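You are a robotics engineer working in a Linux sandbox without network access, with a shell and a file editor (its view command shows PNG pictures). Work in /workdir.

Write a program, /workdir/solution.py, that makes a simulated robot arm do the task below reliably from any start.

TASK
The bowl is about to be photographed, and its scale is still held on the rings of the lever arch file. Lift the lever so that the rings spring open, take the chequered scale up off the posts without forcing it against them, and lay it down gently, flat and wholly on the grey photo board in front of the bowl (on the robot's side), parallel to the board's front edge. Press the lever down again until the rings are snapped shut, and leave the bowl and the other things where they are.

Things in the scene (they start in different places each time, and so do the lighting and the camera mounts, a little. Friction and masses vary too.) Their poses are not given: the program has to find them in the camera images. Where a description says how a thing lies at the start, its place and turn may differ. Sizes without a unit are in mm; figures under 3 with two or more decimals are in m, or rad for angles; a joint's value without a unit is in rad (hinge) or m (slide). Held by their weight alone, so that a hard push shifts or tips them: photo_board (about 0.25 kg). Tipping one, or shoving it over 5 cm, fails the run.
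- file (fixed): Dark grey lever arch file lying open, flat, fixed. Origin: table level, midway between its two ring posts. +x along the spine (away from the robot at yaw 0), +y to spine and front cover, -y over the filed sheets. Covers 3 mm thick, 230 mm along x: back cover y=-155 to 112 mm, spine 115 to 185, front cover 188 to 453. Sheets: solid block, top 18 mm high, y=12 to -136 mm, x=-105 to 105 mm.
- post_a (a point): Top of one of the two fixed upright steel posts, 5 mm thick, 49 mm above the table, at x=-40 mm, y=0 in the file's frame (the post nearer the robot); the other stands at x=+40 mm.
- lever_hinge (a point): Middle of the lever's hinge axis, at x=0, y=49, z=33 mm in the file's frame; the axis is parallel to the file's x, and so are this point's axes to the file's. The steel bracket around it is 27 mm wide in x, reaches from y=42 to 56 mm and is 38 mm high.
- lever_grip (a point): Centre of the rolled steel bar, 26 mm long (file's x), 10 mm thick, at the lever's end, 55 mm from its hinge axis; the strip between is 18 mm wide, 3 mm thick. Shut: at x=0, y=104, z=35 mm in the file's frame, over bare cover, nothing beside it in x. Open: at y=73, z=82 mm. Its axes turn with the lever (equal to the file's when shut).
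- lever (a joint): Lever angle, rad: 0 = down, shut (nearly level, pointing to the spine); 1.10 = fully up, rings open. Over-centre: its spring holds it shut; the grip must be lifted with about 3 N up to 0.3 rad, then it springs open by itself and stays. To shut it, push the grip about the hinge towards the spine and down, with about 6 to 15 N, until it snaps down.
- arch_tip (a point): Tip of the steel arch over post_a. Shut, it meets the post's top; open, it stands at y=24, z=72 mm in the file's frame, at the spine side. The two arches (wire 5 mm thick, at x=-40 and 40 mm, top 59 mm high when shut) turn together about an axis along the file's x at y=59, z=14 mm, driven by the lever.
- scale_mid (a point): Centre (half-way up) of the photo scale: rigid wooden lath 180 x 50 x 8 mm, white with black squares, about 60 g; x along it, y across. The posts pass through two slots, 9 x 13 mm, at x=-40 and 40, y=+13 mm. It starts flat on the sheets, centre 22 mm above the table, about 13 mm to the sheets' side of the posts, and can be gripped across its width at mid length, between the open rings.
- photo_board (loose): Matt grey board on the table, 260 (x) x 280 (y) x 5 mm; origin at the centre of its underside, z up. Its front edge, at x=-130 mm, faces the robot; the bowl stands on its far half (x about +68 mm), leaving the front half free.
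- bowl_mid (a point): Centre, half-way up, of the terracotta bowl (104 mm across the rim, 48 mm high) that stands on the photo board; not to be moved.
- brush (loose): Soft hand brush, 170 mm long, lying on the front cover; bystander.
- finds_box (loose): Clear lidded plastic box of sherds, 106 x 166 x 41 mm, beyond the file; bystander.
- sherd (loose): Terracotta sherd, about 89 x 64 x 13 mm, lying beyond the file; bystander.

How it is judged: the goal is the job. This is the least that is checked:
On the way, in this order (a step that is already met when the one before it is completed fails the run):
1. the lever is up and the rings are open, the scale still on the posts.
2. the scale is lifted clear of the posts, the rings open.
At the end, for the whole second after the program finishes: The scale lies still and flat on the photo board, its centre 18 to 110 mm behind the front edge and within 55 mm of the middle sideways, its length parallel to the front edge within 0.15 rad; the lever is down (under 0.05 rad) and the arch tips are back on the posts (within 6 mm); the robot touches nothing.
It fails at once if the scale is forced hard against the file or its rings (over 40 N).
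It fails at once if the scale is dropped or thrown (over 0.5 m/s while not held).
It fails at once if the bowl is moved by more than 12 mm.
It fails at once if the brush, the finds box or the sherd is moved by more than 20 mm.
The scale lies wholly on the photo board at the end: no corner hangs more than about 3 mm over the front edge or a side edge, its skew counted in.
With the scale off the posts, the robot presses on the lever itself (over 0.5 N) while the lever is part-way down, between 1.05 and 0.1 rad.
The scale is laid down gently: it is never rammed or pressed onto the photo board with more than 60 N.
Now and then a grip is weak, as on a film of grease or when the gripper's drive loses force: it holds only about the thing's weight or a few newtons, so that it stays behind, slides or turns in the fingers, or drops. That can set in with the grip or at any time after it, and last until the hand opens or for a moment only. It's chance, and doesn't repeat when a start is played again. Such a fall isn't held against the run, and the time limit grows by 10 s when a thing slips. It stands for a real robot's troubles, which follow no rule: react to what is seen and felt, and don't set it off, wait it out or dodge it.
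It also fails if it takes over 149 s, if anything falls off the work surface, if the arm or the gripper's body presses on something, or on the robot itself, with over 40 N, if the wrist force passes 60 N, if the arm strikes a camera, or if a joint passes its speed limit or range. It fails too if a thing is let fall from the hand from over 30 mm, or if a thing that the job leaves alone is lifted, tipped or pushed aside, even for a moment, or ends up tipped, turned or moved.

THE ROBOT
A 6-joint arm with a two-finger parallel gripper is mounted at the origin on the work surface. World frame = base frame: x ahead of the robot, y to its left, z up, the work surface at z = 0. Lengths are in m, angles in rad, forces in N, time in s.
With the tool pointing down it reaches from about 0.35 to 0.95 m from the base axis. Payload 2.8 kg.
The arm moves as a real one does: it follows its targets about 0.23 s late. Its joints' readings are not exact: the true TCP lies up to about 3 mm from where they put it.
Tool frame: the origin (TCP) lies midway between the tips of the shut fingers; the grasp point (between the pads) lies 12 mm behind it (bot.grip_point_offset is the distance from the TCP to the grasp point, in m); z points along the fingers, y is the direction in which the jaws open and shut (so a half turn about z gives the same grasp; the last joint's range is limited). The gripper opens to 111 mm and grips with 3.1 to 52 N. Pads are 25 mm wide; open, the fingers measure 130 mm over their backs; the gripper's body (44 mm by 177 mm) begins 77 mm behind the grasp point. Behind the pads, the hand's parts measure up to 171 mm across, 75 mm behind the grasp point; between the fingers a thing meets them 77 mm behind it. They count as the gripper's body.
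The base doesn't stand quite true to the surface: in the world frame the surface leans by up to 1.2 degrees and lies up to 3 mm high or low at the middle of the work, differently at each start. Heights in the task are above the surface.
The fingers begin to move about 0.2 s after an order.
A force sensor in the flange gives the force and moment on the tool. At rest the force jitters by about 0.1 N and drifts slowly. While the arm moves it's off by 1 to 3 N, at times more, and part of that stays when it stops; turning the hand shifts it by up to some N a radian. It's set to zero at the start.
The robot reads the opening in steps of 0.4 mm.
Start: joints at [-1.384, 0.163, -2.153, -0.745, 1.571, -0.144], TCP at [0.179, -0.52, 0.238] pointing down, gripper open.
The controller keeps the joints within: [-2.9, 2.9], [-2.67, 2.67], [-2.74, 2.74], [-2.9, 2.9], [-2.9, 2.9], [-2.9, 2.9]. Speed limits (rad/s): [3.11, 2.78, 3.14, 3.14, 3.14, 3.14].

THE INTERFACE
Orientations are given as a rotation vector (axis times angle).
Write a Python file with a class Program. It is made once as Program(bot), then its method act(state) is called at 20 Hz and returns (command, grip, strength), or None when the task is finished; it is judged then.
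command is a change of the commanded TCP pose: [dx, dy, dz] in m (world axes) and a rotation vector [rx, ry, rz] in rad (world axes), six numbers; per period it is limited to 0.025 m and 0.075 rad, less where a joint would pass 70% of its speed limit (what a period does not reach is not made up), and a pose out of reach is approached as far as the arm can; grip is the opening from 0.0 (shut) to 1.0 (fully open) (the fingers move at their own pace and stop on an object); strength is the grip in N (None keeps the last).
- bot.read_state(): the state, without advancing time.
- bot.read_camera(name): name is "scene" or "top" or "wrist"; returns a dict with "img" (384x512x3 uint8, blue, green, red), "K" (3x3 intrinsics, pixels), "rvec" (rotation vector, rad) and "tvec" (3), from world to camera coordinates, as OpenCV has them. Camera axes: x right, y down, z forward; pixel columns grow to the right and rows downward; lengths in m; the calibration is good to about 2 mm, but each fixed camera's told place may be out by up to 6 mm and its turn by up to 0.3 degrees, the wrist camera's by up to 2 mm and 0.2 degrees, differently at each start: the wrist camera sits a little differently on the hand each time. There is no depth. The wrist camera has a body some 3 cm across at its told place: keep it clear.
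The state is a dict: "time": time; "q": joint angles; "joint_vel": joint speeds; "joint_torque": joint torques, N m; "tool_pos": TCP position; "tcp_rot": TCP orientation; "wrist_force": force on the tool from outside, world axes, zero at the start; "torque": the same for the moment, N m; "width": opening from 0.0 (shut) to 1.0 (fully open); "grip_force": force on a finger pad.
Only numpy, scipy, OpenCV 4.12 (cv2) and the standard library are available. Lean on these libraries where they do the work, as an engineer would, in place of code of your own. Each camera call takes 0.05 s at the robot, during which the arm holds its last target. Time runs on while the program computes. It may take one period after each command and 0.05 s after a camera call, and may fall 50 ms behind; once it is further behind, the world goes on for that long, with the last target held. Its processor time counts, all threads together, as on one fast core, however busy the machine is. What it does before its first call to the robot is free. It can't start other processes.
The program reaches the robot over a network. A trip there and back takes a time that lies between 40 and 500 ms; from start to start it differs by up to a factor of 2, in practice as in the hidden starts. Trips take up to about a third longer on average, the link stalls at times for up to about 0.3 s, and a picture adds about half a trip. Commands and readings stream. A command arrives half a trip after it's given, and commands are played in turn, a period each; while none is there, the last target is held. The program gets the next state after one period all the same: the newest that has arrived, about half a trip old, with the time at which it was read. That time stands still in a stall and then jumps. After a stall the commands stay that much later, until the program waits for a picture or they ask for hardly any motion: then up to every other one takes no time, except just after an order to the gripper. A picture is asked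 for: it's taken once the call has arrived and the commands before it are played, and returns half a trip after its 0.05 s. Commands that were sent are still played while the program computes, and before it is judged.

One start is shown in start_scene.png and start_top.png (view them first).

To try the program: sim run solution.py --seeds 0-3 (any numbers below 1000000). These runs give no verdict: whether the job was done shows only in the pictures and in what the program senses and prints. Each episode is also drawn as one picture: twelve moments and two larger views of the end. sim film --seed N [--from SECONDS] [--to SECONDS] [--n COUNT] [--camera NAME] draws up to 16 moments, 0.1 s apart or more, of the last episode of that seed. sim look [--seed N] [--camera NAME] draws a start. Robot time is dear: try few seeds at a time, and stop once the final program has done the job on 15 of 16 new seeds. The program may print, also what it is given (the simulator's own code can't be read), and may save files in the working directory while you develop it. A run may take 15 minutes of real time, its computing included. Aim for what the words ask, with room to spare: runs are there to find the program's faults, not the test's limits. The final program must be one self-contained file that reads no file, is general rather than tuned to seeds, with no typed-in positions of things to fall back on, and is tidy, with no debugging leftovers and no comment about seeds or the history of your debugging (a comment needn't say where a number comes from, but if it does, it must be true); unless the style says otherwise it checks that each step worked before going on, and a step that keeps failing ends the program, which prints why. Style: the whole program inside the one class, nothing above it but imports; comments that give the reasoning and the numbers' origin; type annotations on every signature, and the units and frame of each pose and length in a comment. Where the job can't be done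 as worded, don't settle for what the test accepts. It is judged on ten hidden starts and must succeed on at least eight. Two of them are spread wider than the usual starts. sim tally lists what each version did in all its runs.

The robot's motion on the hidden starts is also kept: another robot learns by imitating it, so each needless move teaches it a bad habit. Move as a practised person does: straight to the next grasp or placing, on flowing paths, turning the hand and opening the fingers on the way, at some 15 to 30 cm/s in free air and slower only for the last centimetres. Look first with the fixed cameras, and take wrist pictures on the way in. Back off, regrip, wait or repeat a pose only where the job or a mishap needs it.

View /workdir/start_scene.png

View /workdir/start_top.png

```bash
cd /workdir; ls -la; sim --help; sim run --help; sim look --help; sim film --help; nproc; python3 -c "import cv2, scipy; print(cv2.__version__, scipy.__version__)"
```

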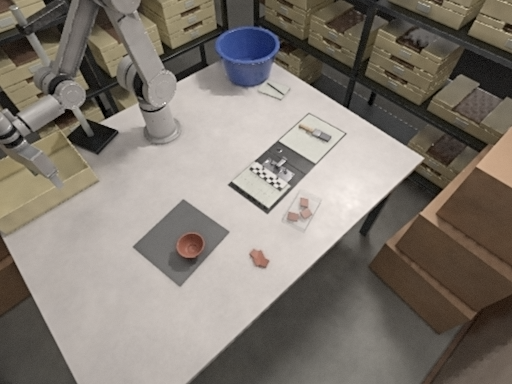

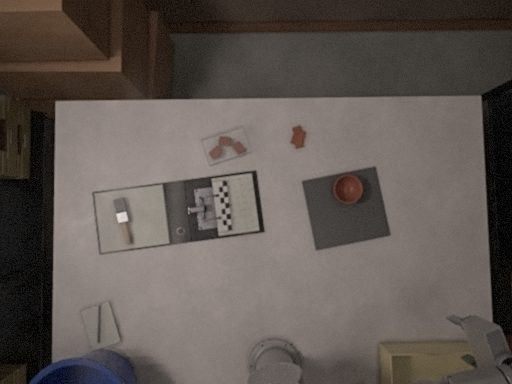

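```text
total 552
drwxr-xr-x  3 agent agent   4096 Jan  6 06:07 .
drwxr-xr-x 23 root  root    4096 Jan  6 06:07 ..
drwxr-xr-x  2 agent agent   4096 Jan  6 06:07 pics
-rw-r--r--  1 agent agent 284774 Jan  1  1970 start_scene.png
-rw-r--r--  1 agent agent 263798 Jan  1  1970 start_top.png
usage: sim [-h] {run,look,film,tally} ...

positional arguments:
  {run,look,film,tally}

options:
  -h, --help            show this help message and exit
usage: sim run [-h] [--seeds SEEDS] [--film] program

positional arguments:
  program

options:
  -h, --help     show this help message and exit
  --seeds SEEDS
  --film
usage: sim look [-h] [--seed SEED] [--camera CAMERA]

options:
  -h, --help       show this help message and exit
  --seed SEED
  --camera CAMERA
usage: sim film [-h] [--seed SEED] [--from START] [--to STOP] [--n N]
                [--camera CAMERA]

options:
  -h, --help       show this help message and exit
  --seed SEED
  --from START
  --to STOP
  --n N
  --camera CAMERA
4
4.12.0 1.16.1
```

```bash
cd /workdir; for s in 1 2 3; do sim look --seed $s; done; sim look --seed 1 --camera wrist; ls pics; sim tally
```

```text
picture: /workdir/pics/look_1.png
picture: /workdir/pics/look_2.png
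picture: /workdir/pics/look_3.png
picture: /workdir/pics/look_4.png
look_1.png
look_2.png
look_3.png
look_4.png
no runs yet
```

View /workdir/pics/look_1.png

View /workdir/pics/look_2.png

View /workdir/pics/look_4.png

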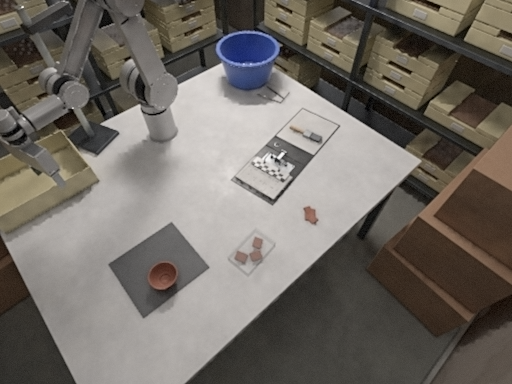

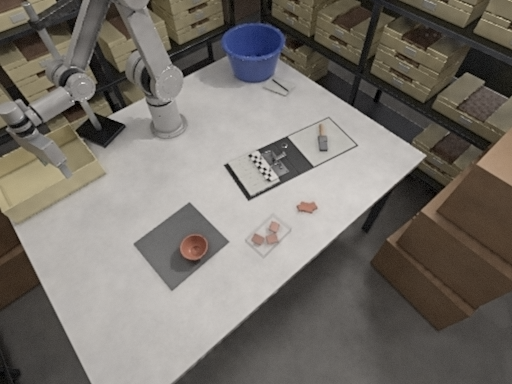

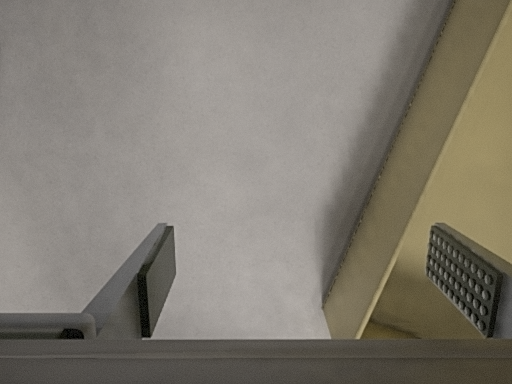

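```bash
cd /workdir; mkdir -p data; cat > probe0.py <<'E'
import numpy as np, cv2, pickle, time
from scipy.spatial.transform import Rotation as R
class Program:
    def __init__(self, bot):
        self.bot=bot
    def act(self, s):
        d={'state':s}
        for n in ('top','scene','wrist'):
            d[n]=self.bot.read_camera(n)
            c=d[n]; Rm=R.from_rotvec(np.ravel(c['rvec'])).as_matrix()
            print(n, c.keys(), np.round(c['K'][[0,1,0,1],[0,1,2,2]],1), -Rm.T@np.ravel(c['tvec']), self.bot.read_state()['time'])
        Rt=R.from_rotvec(s['tcp_rot']).as_matrix()
        print('cam in tool',Rt.T@(-Rm.T@np.ravel(c['tvec'])-s['tool_pos']), np.round(Rt.T@Rm.T,3))
        print(s, self.bot.grip_point_offset, [a for a in dir(self.bot) if a[0]!='_'])
        import os
        k=len([f for f in os.listdir('/workdir/data') if f.startswith('s0_')])
        pickle.dump(d,open('/workdir/data/s0_%02d.pkl'%k,'wb'))
        return None
E
time sim run probe0.py --seeds 0-1; ls data
```

```text
seed 0: ran (3.28 s)
  peaks (forces smoothed over 0.04 s; joint_speed as a share of its limit): {'wrist_N': 0.02, 'joint_speed': 0.0}
  printed:
    top dict_keys(['img', 'K', 'rvec', 'tvec']) [330.4 330.4 253.9 194. ] [0.5637238  0.03747595 1.20099582] 0.4583
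    scene dict_keys(['img', 'K', 'rvec', 'tvec']) [325.  325.  257.  193.1] [ 1.19647587 -0.45217875  1.18621431] 1.1167
    wrist dict_keys(['img', 'K', 'rvec', 'tvec']) [392.8 392.8 249.7 187.2] [ 0.22292596 -0.57661476  0.40023528] 1.775
    cam in tool [ 0.06794828 -0.02353578 -0.16249274] [[-0.001 -0.97  -0.244]
     [ 1.    -0.001  0.001]
     [-0.001 -0.244  0.97 ]]
    {'time': 0.0, 'q': array([-1.38440517,  0.16307361, -2.15381731, -0.74448877,  1.57080002,
           -0.1444209 ]), 'joint_vel': array([ 6.13278860e-04, -2.95457971e-04, -1.01633300e-03, -7.12430664e-04,
           -1.06088786e-03,  5.83397399e-05]), 'joint_torque': array([-1.10105481e-01, -2.99812942e+01,  2.24492720e+01, -4.37319723e+00,
           -5.33994319e-04,  1.65114172e-03]), 'tool_pos': array([ 0.1785482 , -0.51973895,  0.23784516]), 'tcp_rot': array([-2.55598178e+00,  1.82470808e+00,  1.81599133e-03]), 'wrist_force': array([0., 0., 0.]), 'torque': array([-5.07420205e-05, -7.13956440e-04,  4.31879676e-04]), 'grip_force': 0.0, 'width': 0.9996575342465752} 0.0115 ['MotionError', 'grip_point_offset', 'read_camera', 'read_state']
seed 1: ran (2.94 s)
  peaks (forces smoothed over 0.04 s; joint_speed as a share of its limit): {'wrist_N': 0.02, 'joint_speed': 0.0}
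  printed:
    top dict_keys(['img', 'K', 'rvec', 'tvec']) [330.4 330.4 253.9 194. ] [0.56513883 0.06243877 1.22123602] 0.3833
    scene dict_keys(['img', 'K', 'rvec', 'tvec']) [325.  325.  257.  193.1] [ 1.21826326 -0.4613551   1.14333662] 0.9333
    wrist dict_keys(['img', 'K', 'rvec', 'tvec']) [392.8 392.8 249.7 187.2] [ 0.22291886 -0.57661908  0.400235  ] 1.475
    cam in tool [ 0.06795044 -0.0235313  -0.16250268] [[-0.001 -0.97  -0.244]
     [ 1.    -0.001  0.001]
     [-0.001 -0.244  0.97 ]]
    {'time': 0.0, 'q': array([-1.38440811,  0.16308627, -2.15382735, -0.74449947,  1.57079679,
           -0.14439526]), 'joint_vel': array([-0.0001568 ,  0.00023513, -0.00106175,  0.00065132,  0.00117444,
            0.00120651]), 'joint_torque': array([ 5.00654017e-01, -2.28534155e+01,  1.65916167e+01, -4.36420345e+00,
            1.97030959e-02,  3.81616814e-03]), 'tool_pos': array([ 0.17854539, -0.51973667,  0.23783583]), 'tcp_rot': array([-2.55595084e+00,  1.82474112e+00,  1.83312954e-03]), 'wrist_force': array([0., 0., 0.]), 'torque': array([0.00827516, 0.00551646, 0.00311817]), 'grip_force': 0.0, 'width': 0.9996575342465752} 0.0115 ['MotionError', 'grip_point_offset', 'read_camera', 'read_state']
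2 run
s0_00.pkl
s0_01.pkl

real	0m16.174s
user	0m0.060s
sys	0m0.021s
```

```bash
cd /workdir; cat > v0.py <<'E'
import pickle,cv2,numpy as np
def rect(c,z,x0,x1,y0,y1,res):
    R=cv2.Rodrigues(np.array(c['rvec'],float))[0];t=np.ravel(c['tvec'])
    # rows: -x, cols: -y
    A=np.array([[0,-res,x1],[-res,0,y1],[0,0,1]])
    H=c['K']@np.c_[R[:,0],R[:,1],R[:,2]*z+t]@A
    return cv2.warpPerspective(c['img'],H,(int((y1-y0)/res),int((x1-x0)/res)),flags=cv2.INTER_CUBIC|cv2.WARP_INVERSE_MAP)
if __name__=='__main__':
    o=[]
    for k in (0,1):
        d=pickle.load(open('data/s0_%02d.pkl'%k,'rb'))
        o.append(rect(d['top'],0.005,0.3,0.9,-0.55,0.8,0.001))
    cv2.imwrite('t.png',np.vstack(o))
E
python3 v0.py; for s in 2 3 4 5 6 7 8 9 10 11 12 13; do sim look --seed $s --camera top; done; python3 -c "
import cv2,numpy as np
im=[cv2.imread('pics/look_%d.png'%k) for k in range(5,17)]
cv2.imwrite('t2.png',np.vstack([np.hstack(im[i:i+3]) for i in range(0,12,3)]))"
```

View /workdir/t.png

View /workdir/t2.png

```text
picture: /workdir/pics/look_5.png
picture: /workdir/pics/look_6.png
picture: /workdir/pics/look_7.png
picture: /workdir/pics/look_8.png
picture: /workdir/pics/look_9.png
picture: /workdir/pics/look_10.png
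picture: /workdir/pics/look_11.png
picture: /workdir/pics/look_12.png
picture: /workdir/pics/look_13.png
picture: /workdir/pics/look_14.png
picture: /workdir/pics/look_15.png
picture: /workdir/pics/look_16.png
```

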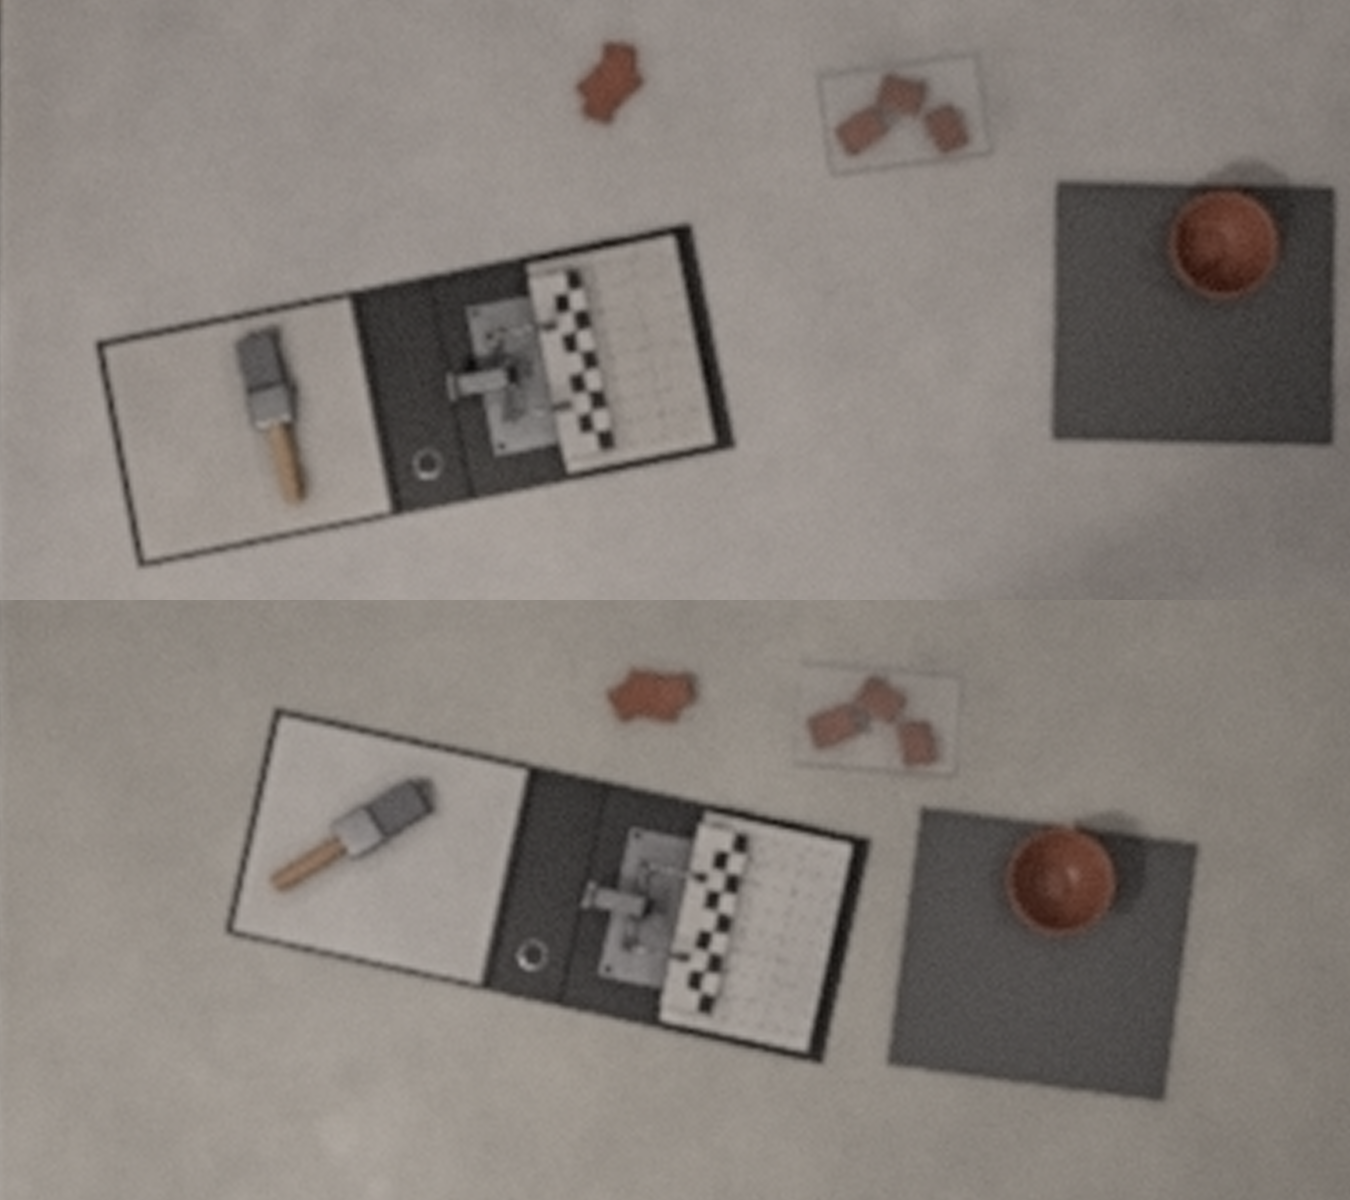

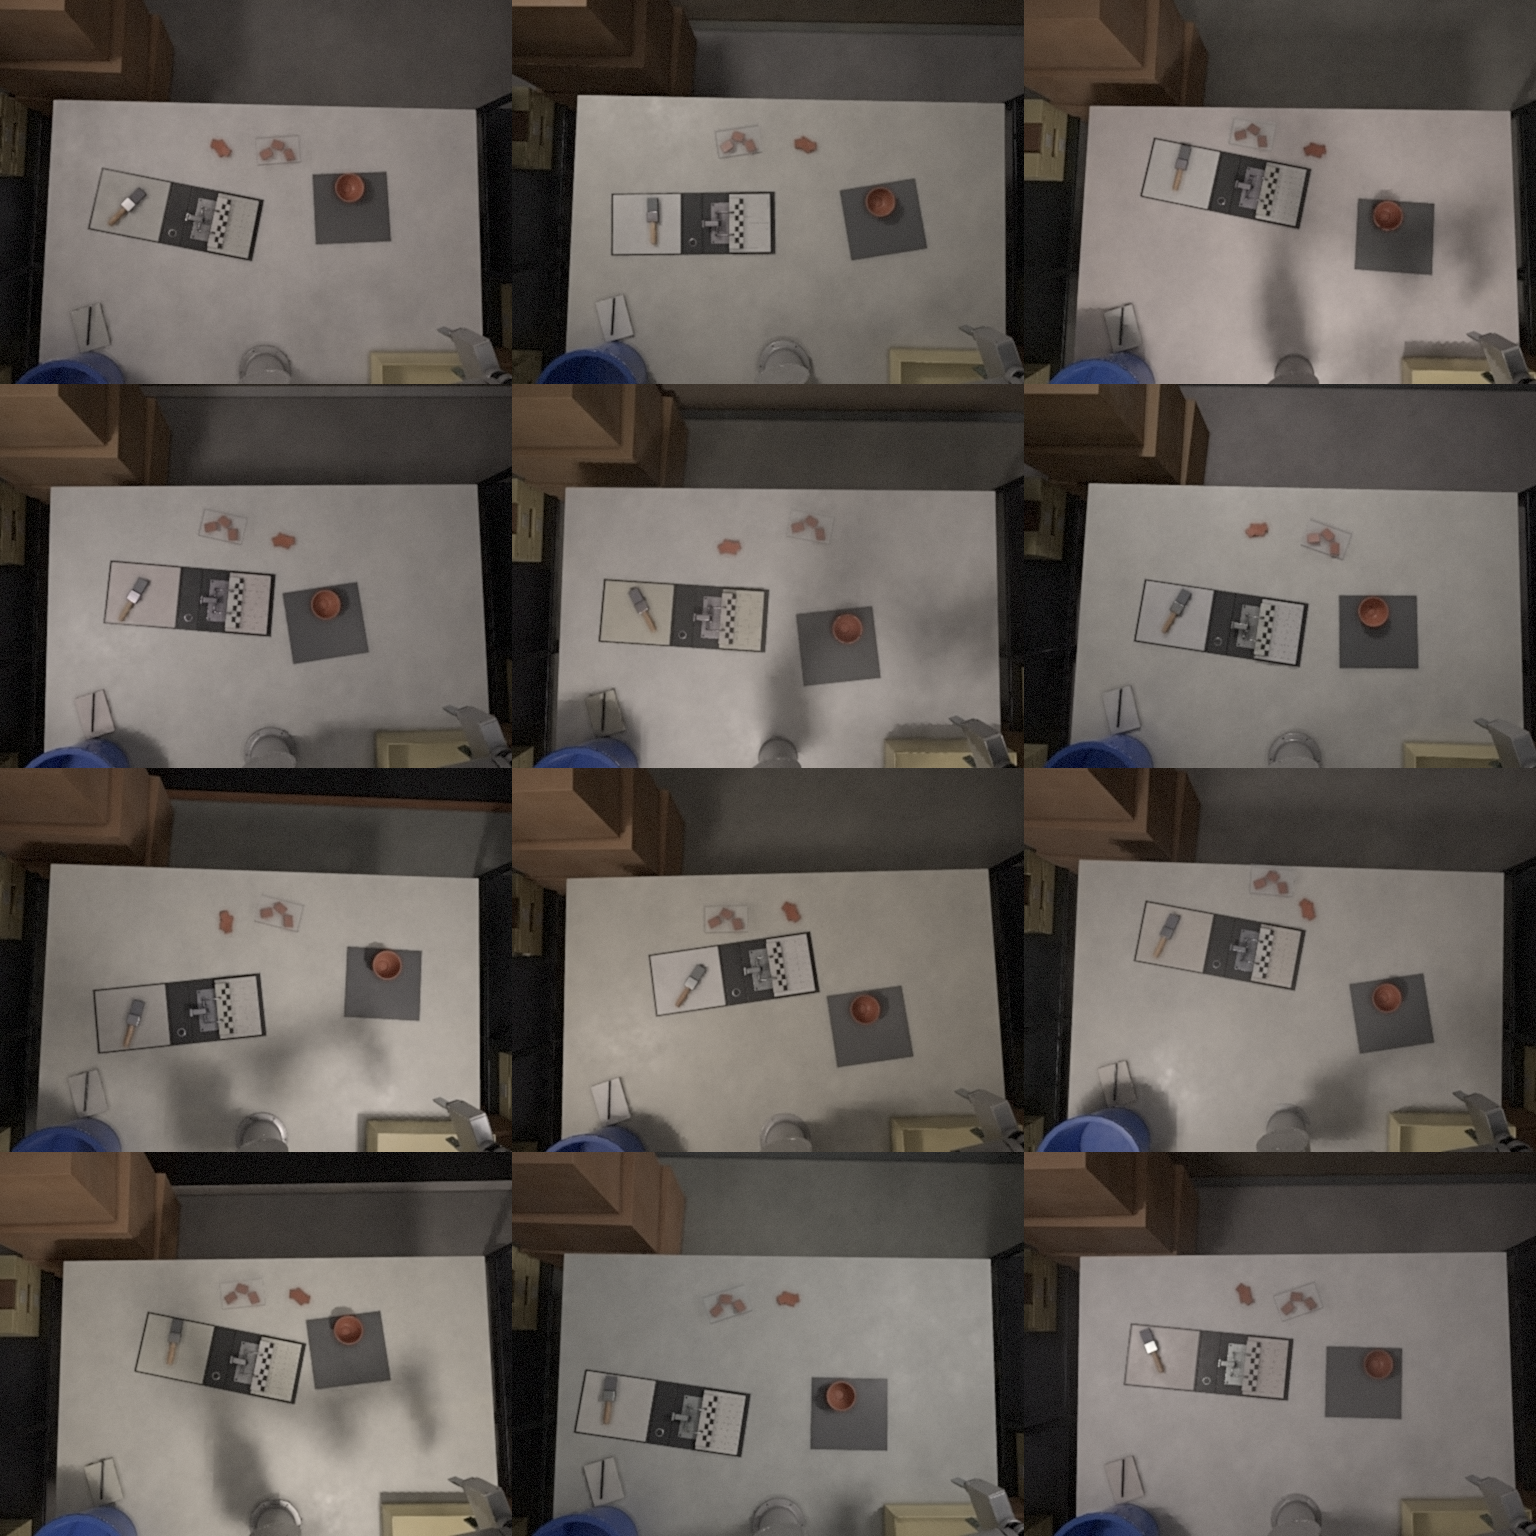

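```bash
cd /workdir; cat > probe1.py <<'E'
import numpy as np, cv2, pickle, time, os
from scipy.spatial.transform import Rotation as R
def down(yaw): return R.from_euler('z',yaw)*R.from_euler('x',np.pi)
def rz(a): return R.from_euler('z',a).as_matrix()
def search(c,rects,box,z,yaws,res=0.004):
    Rm=cv2.Rodrigues(np.array(c['rvec'],float))[0];t=np.ravel(c['tvec'])
    g=np.log(cv2.cvtColor(c['img'],cv2.COLOR_BGR2GRAY).astype(np.float32)+10)
    x0,x1,y0,y1=box
    X,Y=np.meshgrid(np.arange(x0,x1,res),np.arange(y0,y1,res))
    T=np.ones(X.shape,np.float32)
    for a,b,cc,d,v in rects: T[(X>=a)&(X<b)&(Y>=cc)&(Y<d)]=v
    best=(-1,)
    for yaw in yaws:
        A=rz(yaw)[:2,:2]; o=np.array([0.6,0.1])+A@[-0.5,-0.9]
        M=np.eye(3);M[:2,:2]=A*res;M[:2,2]=o
        H=c['K']@np.c_[Rm[:,0],Rm[:,1],Rm[:,2]*z+t]@M
        w=cv2.warpPerspective(g,H,(250,450),flags=cv2.INTER_LINEAR|cv2.WARP_INVERSE_MAP)
        _,s,_,l=cv2.minMaxLoc(cv2.matchTemplate(w,T,cv2.TM_CCOEFF_NORMED))
        if s>best[0]: best=(s,o+A@(np.array(l)*res-[x0,y0]),yaw)
    return best
FILE=[(-.115,.115,-.155,.453,0),(-.105,.105,-.136,.012,1),(-.109,.109,.194,.447,1),(-.075,.075,.012,.08,.6)]
class Program:
    def __init__(self, bot):
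        self.bot=bot; self.g=None; self.log=[]; self.pics=[]; self.grip=1.; self.F=20
    def act(self,s):
        self.s=s
        if self.g is None:
            self.p=s['tool_pos'].copy(); self.r=R.from_rotvec(s['tcp_rot']); self.g=self.run()
        self.log.append((s,self.p.copy(),self.r.as_rotvec()))
        c=next(self.g,None)
        if c is None:
            k=len([f for f in os.listdir('/workdir/data') if f.startswith('p1_')])
            pickle.dump((self.log,self.pics),open('/workdir/data/p1_%02d.pkl'%k,'wb')); return None
        return c,self.grip,self.F
    def step(self,p,r):
        c=np.r_[p-self.p,(r*self.r.inv()).as_rotvec()]; self.p=np.array(p); self.r=r; return c
    def move(self,p,r,v=.25):
        p0,r0=self.p,self.r; w=(r*r0.inv()).as_rotvec(); p=np.array(p)
        n=int(max(np.linalg.norm(p-p0)/v*1.5,np.linalg.norm(w)/1.2*1.5,.3)*20)
        for i in range(1,n+1):
            u=i/n;u=u*u*(3-2*u)
            yield self.step(p0+(p-p0)*u,R.from_rotvec(w*u)*r0)
    def wait(self,t):
        for i in range(int(t*20)): yield np.zeros(6)
    def pic(self,n,tag):
        c=self.bot.read_camera(n); c['tag']=tag; c['cmd']=(self.p.copy(),self.r.as_rotvec()); c['state']=self.bot.read_state(); self.pics.append(c); return c
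    def run(self):
        c=self.pic('top','top')
        t=time.process_time()
        f=search(c,FILE,(-.135,.135,-.175,.473),.005,np.arange(-.4,.41,.04))
        b=search(c,[(-.13,.13,-.14,.14,0)],(-.16,.16,-.17,.17),.005,np.arange(-.4,.41,.04))
        print(f,b,time.process_time()-t)
        W=lambda x,y,z: np.r_[f[1],0]+rz(f[2])@[x,y,z]
        yield from self.move(np.r_[b[1],0.22]+[-.03,.08,0],down(-1.5))
        self.pic('wrist','board_moving')
        yield from self.move(W(0,.07,.15),down(f[2]-np.pi/2))
        self.pic('wrist','file_moving')
        yield from self.wait(.6)
        self.pic('wrist','file')
        self.grip=.45
        yield from self.move(W(0,.07,.09),down(f[2]-np.pi/2))
        yield from self.wait(.6)
        self.pic('wrist','file_low'); self.pic('scene','scene')
        self.grip=.65
        yield from self.move(W(-.03,-.013,.11),down(f[2]))
        yield from self.wait(.6)
        self.pic('wrist','scale'); self.pic('scene','scene')
        self.grip=0
        yield from self.move(W(0,-.09,.04),down(f[2]))
        yield from self.wait(.8)
        self.pic('wrist','shut')
        yield from self.wait(.2)
        f0=self.s['wrist_force'][2]
        for i in range(200):
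            if self.s['wrist_force'][2]-f0>3: break
            yield self.step(self.p-[0,0,.0003],self.r)
        yield from self.wait(1)
        yield from self.move(self.p+[0,0,.03],self.r)
        yield from self.wait(.6)
E
sim run probe1.py --seeds 0-1; python3 -c "
import pickle,cv2,numpy as np
for k in (0,1):
    log,pics=pickle.load(open('data/p1_%02d.pkl'%k,'rb'))
    im=[cv2.resize(p['img'],None,fx=1.5,fy=1.5,interpolation=cv2.INTER_CUBIC) for p in pics if p['tag'] not in ('top','scene')]
    cv2.imwrite('w%d.png'%k,np.vstack([np.hstack(im[i:i+2]) for i in (0,2,4)]))
    for s,p,r in log[-95::2]: print(round(s['time'],2),np.round(p*1e3,1),np.round((s['tool_pos']-p)*1e3,1),np.round(s['wrist_force'],1))
"
```

View /workdir/w0.png

```text
seed 0: stopped at 20.68 s: the force at the wrist passed 60 N (20.68 s, 0.07 s of it while the program computed)
  peaks (forces smoothed over 0.04 s; joint_speed as a share of its limit): {'wrist_N': 60.83, 'joint_speed': 0.41}
  printed:
    (0.8176812529563904, array([0.58393488, 0.10631758]), np.float64(-0.20000000000000012)) (0.9130598306655884, array([ 0.54666587, -0.24207524]), np.float64(-0.12000000000000016)) 0.3360077979999999
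seed 1: stopped at 21.06 s: the force at the wrist passed 60 N (21.06 s, 0.09 s of it while the program computed)
  peaks (forces smoothed over 0.04 s; joint_speed as a share of its limit): {'wrist_N': 60.25, 'joint_speed': 0.41}
  printed:
    (0.8332926630973816, array([0.53373847, 0.24063929]), np.float64(0.19999999999999962)) (0.914599597454071, array([ 0.588, -0.394]), np.float64(-2.220446049250313e-16)) 0.3648361389999999
seed 0 drawn, picture: /workdir/pics/film_4_0.png
seed 1 drawn, picture: /workdir/pics/film_4_1.png
2 run
Traceback (most recent call last):
  File "<string>", line 4, in <module>
    log,pics=pickle.load(open('data/p1_%02d.pkl'%k,'rb'))
                         ~~~~^^^^^^^^^^^^^^^^^^^^^^^^^^^
FileNotFoundError: [Errno 2] No such file or directory: 'data/p1_00.pkl'
```

```text
The path /workdir/w0.png does not exist. Please provide a valid path.
```

View /workdir/pics/film_4_0.png

```bash
cd /workdir; python3 - <<'E'
s=open('probe1.py').read()
s=s.replace("W(0,-.09,.04)","W(0,-.09,.034)")
s=s.replace("""        for i in range(200):
            if self.s['wrist_force'][2]-f0>3: break
            yield self.step(self.p-[0,0,.0003],self.r)
""","""        pickle.dump((self.log,self.pics),open('/workdir/data/tmp.pkl','wb'))
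        for i in range(400):
            if self.s['wrist_force'][2]-f0>2: break
            yield self.step(self.p-[0,0,.0001],self.r)
""")
open('probe1.py','w').write(s)
E
sim run probe1.py --seeds 0; python3 -c "
import pickle,cv2,numpy as np
for k in (0,):
    log,pics=pickle.load(open('data/p1_%02d.pkl'%k,'rb'))
    im=[cv2.resize(p['img'],None,fx=1.5,fy=1.5,interpolation=cv2.INTER_CUBIC) for p in pics if p['tag'] not in ('top','scene')]
    cv2.imwrite('w%d.png'%k,np.vstack([np.hstack(im[i:i+2]) for i in (0,2,4)]))
    for s,p,r in log[-75:]: print(round(s['time'],2),np.round(p*1e3,1),np.round((s['tool_pos']-p)*1e3,1),np.round(s['wrist_force'],1))
"
```

View /workdir/w0.png

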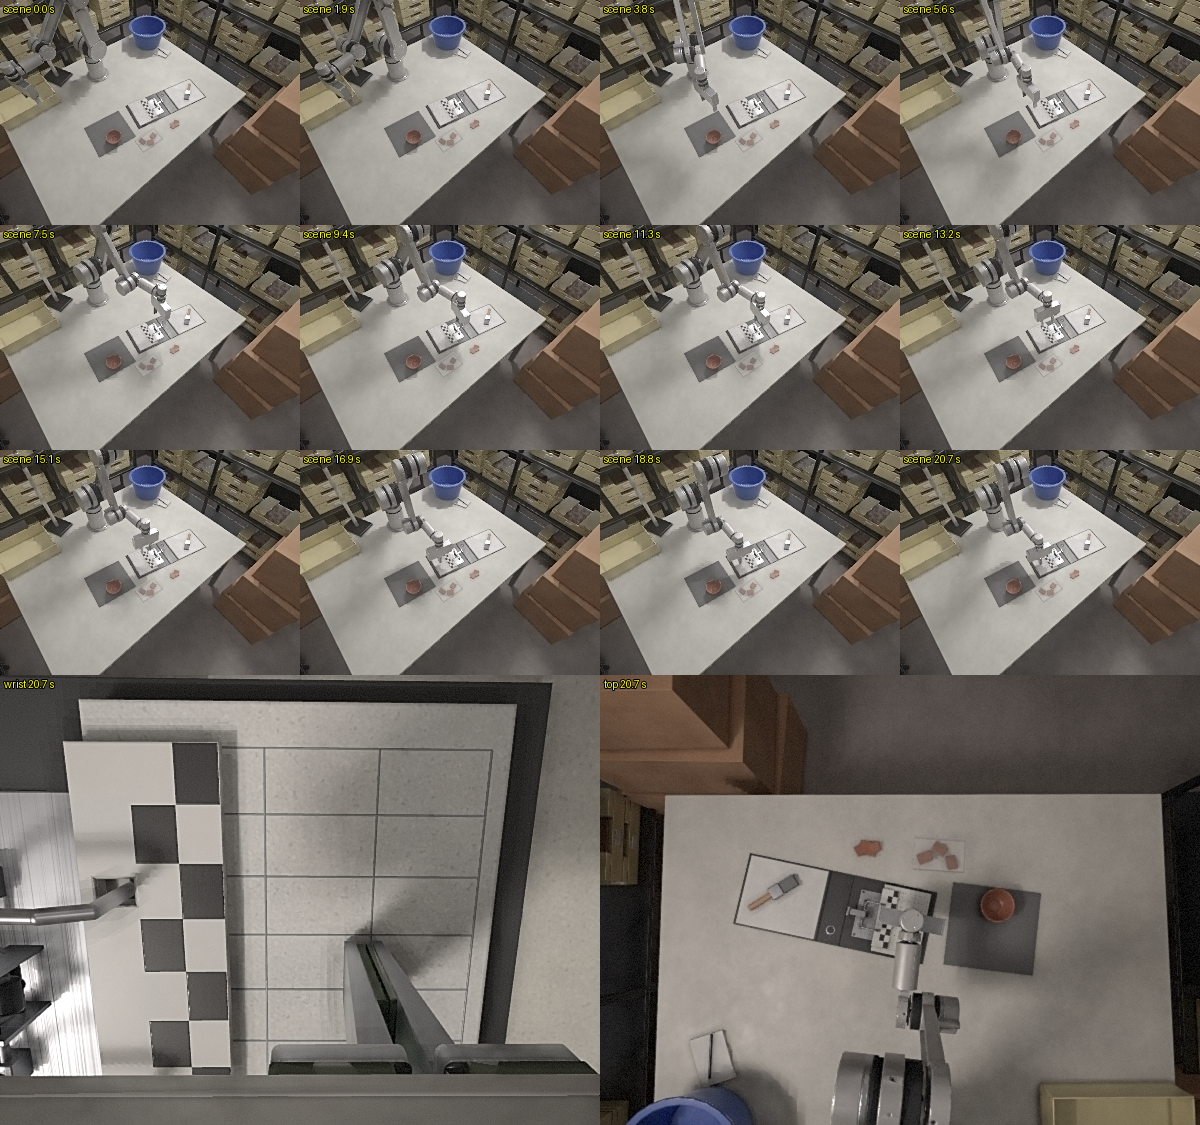

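```text
seed 0: ran (27.32 s, 0.09 s of it while the program computed)
  peaks (forces smoothed over 0.04 s; joint_speed as a share of its limit): {'wrist_N': 41.06, 'joint_speed': 0.41}
  printed:
    (0.8176812529563904, array([0.58393488, 0.10631758]), np.float64(-0.20000000000000012)) (0.9130598306655884, array([ 0.54666587, -0.24207524]), np.float64(-0.12000000000000016)) 0.20350462800000002
seed 0 drawn, picture: /workdir/pics/film_5_0.png
1 run
21.92 [566.1  18.1  23.5] [ 0.  -0.4  1.8] [-9.1 -2.4  0.4]
21.97 [566.1  18.1  23.4] [-0.  -0.4  1.8] [-9.2 -2.3  0. ]
22.02 [566.1  18.1  23.3] [-0.  -0.4  1.8] [-9.  -2.3 -0.2]
22.07 [566.1  18.1  23.2] [-0.  -0.4  1.8] [-8.9 -2.4  0.4]
22.12 [566.1  18.1  23.1] [-0.1 -0.4  1.8] [-9.  -2.6 -0. ]
22.17 [566.1  18.1  23. ] [-0.1 -0.4  1.8] [-9.3 -2.5 -0.1]
22.22 [566.1  18.1  22.9] [-0.1 -0.4  1.8] [-9.1 -2.5 -0.1]
22.27 [566.1  18.1  22.8] [-0.1 -0.4  1.8] [-9.3 -2.2  0. ]
22.32 [566.1  18.1  22.7] [-0.1 -0.4  1.8] [-9.2 -2.1  0.1]
22.37 [566.1  18.1  22.6] [-0.2 -0.4  1.7] [-9.1 -1.8  0.1]
22.42 [566.1  18.1  22.5] [-0.2 -0.4  1.7] [-9.2 -2.2 -0.1]
22.47 [566.1  18.1  22.4] [-0.2 -0.4  1.7] [-9.3 -2.2 -0.2]
22.52 [566.1  18.1  22.3] [-0.2 -0.4  1.7] [-9.1 -1.9  0.1]
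22.57 [566.1  18.1  22.2] [-0.2 -0.3  1.7] [-8.9 -2.6  0.1]
22.62 [566.1  18.1  22.1] [-0.3 -0.4  1.7] [-9.3 -2.6 -0. ]
22.67 [566.1  18.1  22. ] [ 0.1 -0.4  1.8] [-9.3 -3.  -0.2]
22.72 [566.1  18.1  21.9] [ 0.4 -0.4  2. ] [-8.8 -3.  -0.4]
22.77 [566.1  18.1  21.8] [ 0.5 -0.4  2. ] [-9.  -2.8 -0.3]
22.82 [566.1  18.1  21.7] [ 0.4 -0.4  2. ] [-8.6 -2.2 -0.8]
22.87 [566.1  18.1  21.6] [ 0.4 -0.4  2. ] [-8.5 -2.1 -0.4]
22.92 [566.1  18.1  21.5] [ 0.4 -0.4  2. ] [-9.  -2.5 -0.2]
22.97 [566.1  18.1  21.4] [ 0.4 -0.4  2. ] [-9.2 -3.  -0.4]
23.02 [566.1  18.1  21.3] [ 0.3 -0.4  2. ] [-9.1 -2.8  0.1]
23.07 [566.1  18.1  21.2] [ 0.3 -0.4  2. ] [-9.3 -3.2  0.1]
23.12 [566.1  18.1  21.1] [ 0.3 -0.4  2. ] [-9.  -3.1 -0.1]
23.17 [566.1  18.1  21. ] [ 0.3 -0.4  2. ] [-9.1 -2.9 -0.3]
23.22 [566.1  18.1  20.9] [ 0.3 -0.4  1.9] [-9.3 -2.7 -0.2]
23.27 [566.1  18.1  20.8] [ 0.2 -0.4  1.9] [-9.3 -2.9 -0.3]
23.32 [566.1  18.1  20.7] [ 0.2 -0.5  1.9] [-9.1 -2.7 -0.2]
23.37 [566.1  18.1  20.6] [ 0.2 -0.6  1.9] [-9.  -2.7  0.1]
23.42 [566.1  18.1  20.5] [ 0.2 -0.6  1.9] [-9.2 -2.7 -0.2]
23.47 [566.1  18.1  20.4] [ 0.1 -0.5  1.9] [-9.2 -3.  -0.2]
23.52 [566.1  18.1  20.3] [ 0.1 -0.5  1.9] [-9.3 -2.4 -0.1]
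23.57 [566.1  18.1  20.2] [ 0.1 -0.6  1.9] [-8.7 -2.9 -0.2]
23.62 [566.1  18.1  20.1] [ 0.1 -0.5  1.9] [-9.2 -3.1 -0.4]
23.67 [566.1  18.1  20. ] [ 0.  -0.5  1.9] [-9.5 -3.2 -0.2]
23.72 [566.1  18.1  19.9] [ 0.1 -0.5  1.9] [-11.1  -3.    2.8]
23.77 [566.1  18.1  19.9] [ 0.1 -0.6  1.9] [-12.6  -3.    4.8]
23.82 [566.1  18.1  19.9] [ 0.1 -0.6  1.8] [-14.   -3.    6.5]
23.87 [566.1  18.1  19.9] [ 0.2 -0.6  1.8] [-16.   -2.7   8.8]
23.92 [566.1  18.1  19.9] [ 0.2 -0.6  1.8] [-18.1  -2.8  11.3]
23.97 [566.1  18.1  19.9] [ 0.2 -0.6  1.8] [-20.4  -2.3  13.7]
24.02 [566.1  18.1  19.9] [ 0.2 -0.6  1.8] [-22.7  -2.1  15.9]
24.07 [566.1  18.1  19.9] [ 0.2 -0.6  1.8] [-24.8  -2.   18.5]
24.12 [566.1  18.1  19.9] [ 0.2 -0.6  1.7] [-26.7  -1.7  21.1]
24.17 [566.1  18.1  19.9] [ 0.2 -0.6  1.7] [-29.   -1.7  23.5]
24.22 [566.1  18.1  19.9] [ 0.3 -0.6  1.7] [-30.9  -1.5  26.2]
24.27 [566.1  18.1  19.9] [ 0.3 -0.6  1.7] [-32.8  -1.5  28. ]
24.32 [566.1  18.1  19.9] [ 0.3 -0.6  1.7] [-33.9  -1.4  29. ]
24.37 [566.1  18.1  19.9] [ 0.3 -0.6  1.7] [-34.5  -1.3  29.7]
24.42 [566.1  18.1  19.9] [ 0.3 -0.6  1.7] [-34.9  -1.5  30.1]
24.47 [566.1  18.1  19.9] [ 0.3 -0.6  1.7] [-35.1  -1.5  30.4]
24.52 [566.1  18.1  19.9] [ 0.3 -0.6  1.7] [-35.4  -1.5  30.6]
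24.57 [566.1  18.1  19.9] [ 0.3 -0.6  1.7] [-35.4  -1.4  30.5]
24.62 [566.1  18.1  19.9] [ 0.3 -0.6  1.7] [-35.5  -1.2  30.6]
24.67 [566.1  18.1  19.9] [ 0.3 -0.6  1.7] [-35.6  -1.4  30.6]
24.72 [566.1  18.1  19.9] [ 0.3 -0.6  1.7] [-35.7  -1.5  30.6]
24.77 [566.1  18.1  22.1] [ 0.3 -0.6 -0.6] [-35.6  -1.5  30.7]
24.82 [566.1  18.1  27.7] [ 0.3 -0.6 -6.1] [-35.9  -1.4  30.8]
24.87 [566.1  18.1  34.9] [  0.3  -0.6 -13.3] [-35.7  -1.5  30.7]
24.92 [566.1  18.1  42.1] [  0.3  -0.6 -20.6] [-35.7  -1.4  30.8]
24.97 [566.1  18.1  47.7] [  0.3  -0.6 -26.1] [-35.7  -1.2  31. ]
25.02 [566.1  18.1  49.9] [  0.3  -0.6 -28.3] [-35.7  -1.1  31. ]
25.07 [566.1  18.1  49.9] [  0.3  -0.6 -28.3] [-35.6  -1.2  30.9]
25.12 [566.1  18.1  49.9] [  0.3  -0.6 -28.3] [-35.8  -1.7  30.9]
25.17 [566.1  18.1  49.9] [  0.3  -0.6 -28.3] [-35.7  -1.3  30.6]
25.22 [566.1  18.1  49.9] [  0.3  -0.6 -28.3] [-35.6  -1.5  31. ]
25.27 [566.1  18.1  49.9] [  0.3  -0.6 -28.3] [-35.7  -1.5  30.6]
25.32 [566.1  18.1  49.9] [  0.4  -0.6 -28.2] [-18.8  -2.8   7.3]
25.37 [566.1  18.1  49.9] [  0.4  -0.6 -27.3] [-9.2 -3.4 -0.4]
25.42 [566.1  18.1  49.9] [ -0.1  -0.6 -25.1] [-8.9 -2.3 -1.2]
25.47 [566.1  18.1  49.9] [  0.2  -0.6 -20.5] [-9.  -2.6 -1.3]
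25.52 [566.1  18.1  49.9] [  1.7  -0.7 -13.7] [-8.7 -4.2 -1.9]
25.57 [566.1  18.1  49.9] [ 3.6 -0.9 -6.7] [-8.1 -3.7 -1.3]
25.62 [566.1  18.1  49.9] [ 5.  -1.1 -1.2] [-8.3 -3.4  0.5]
```

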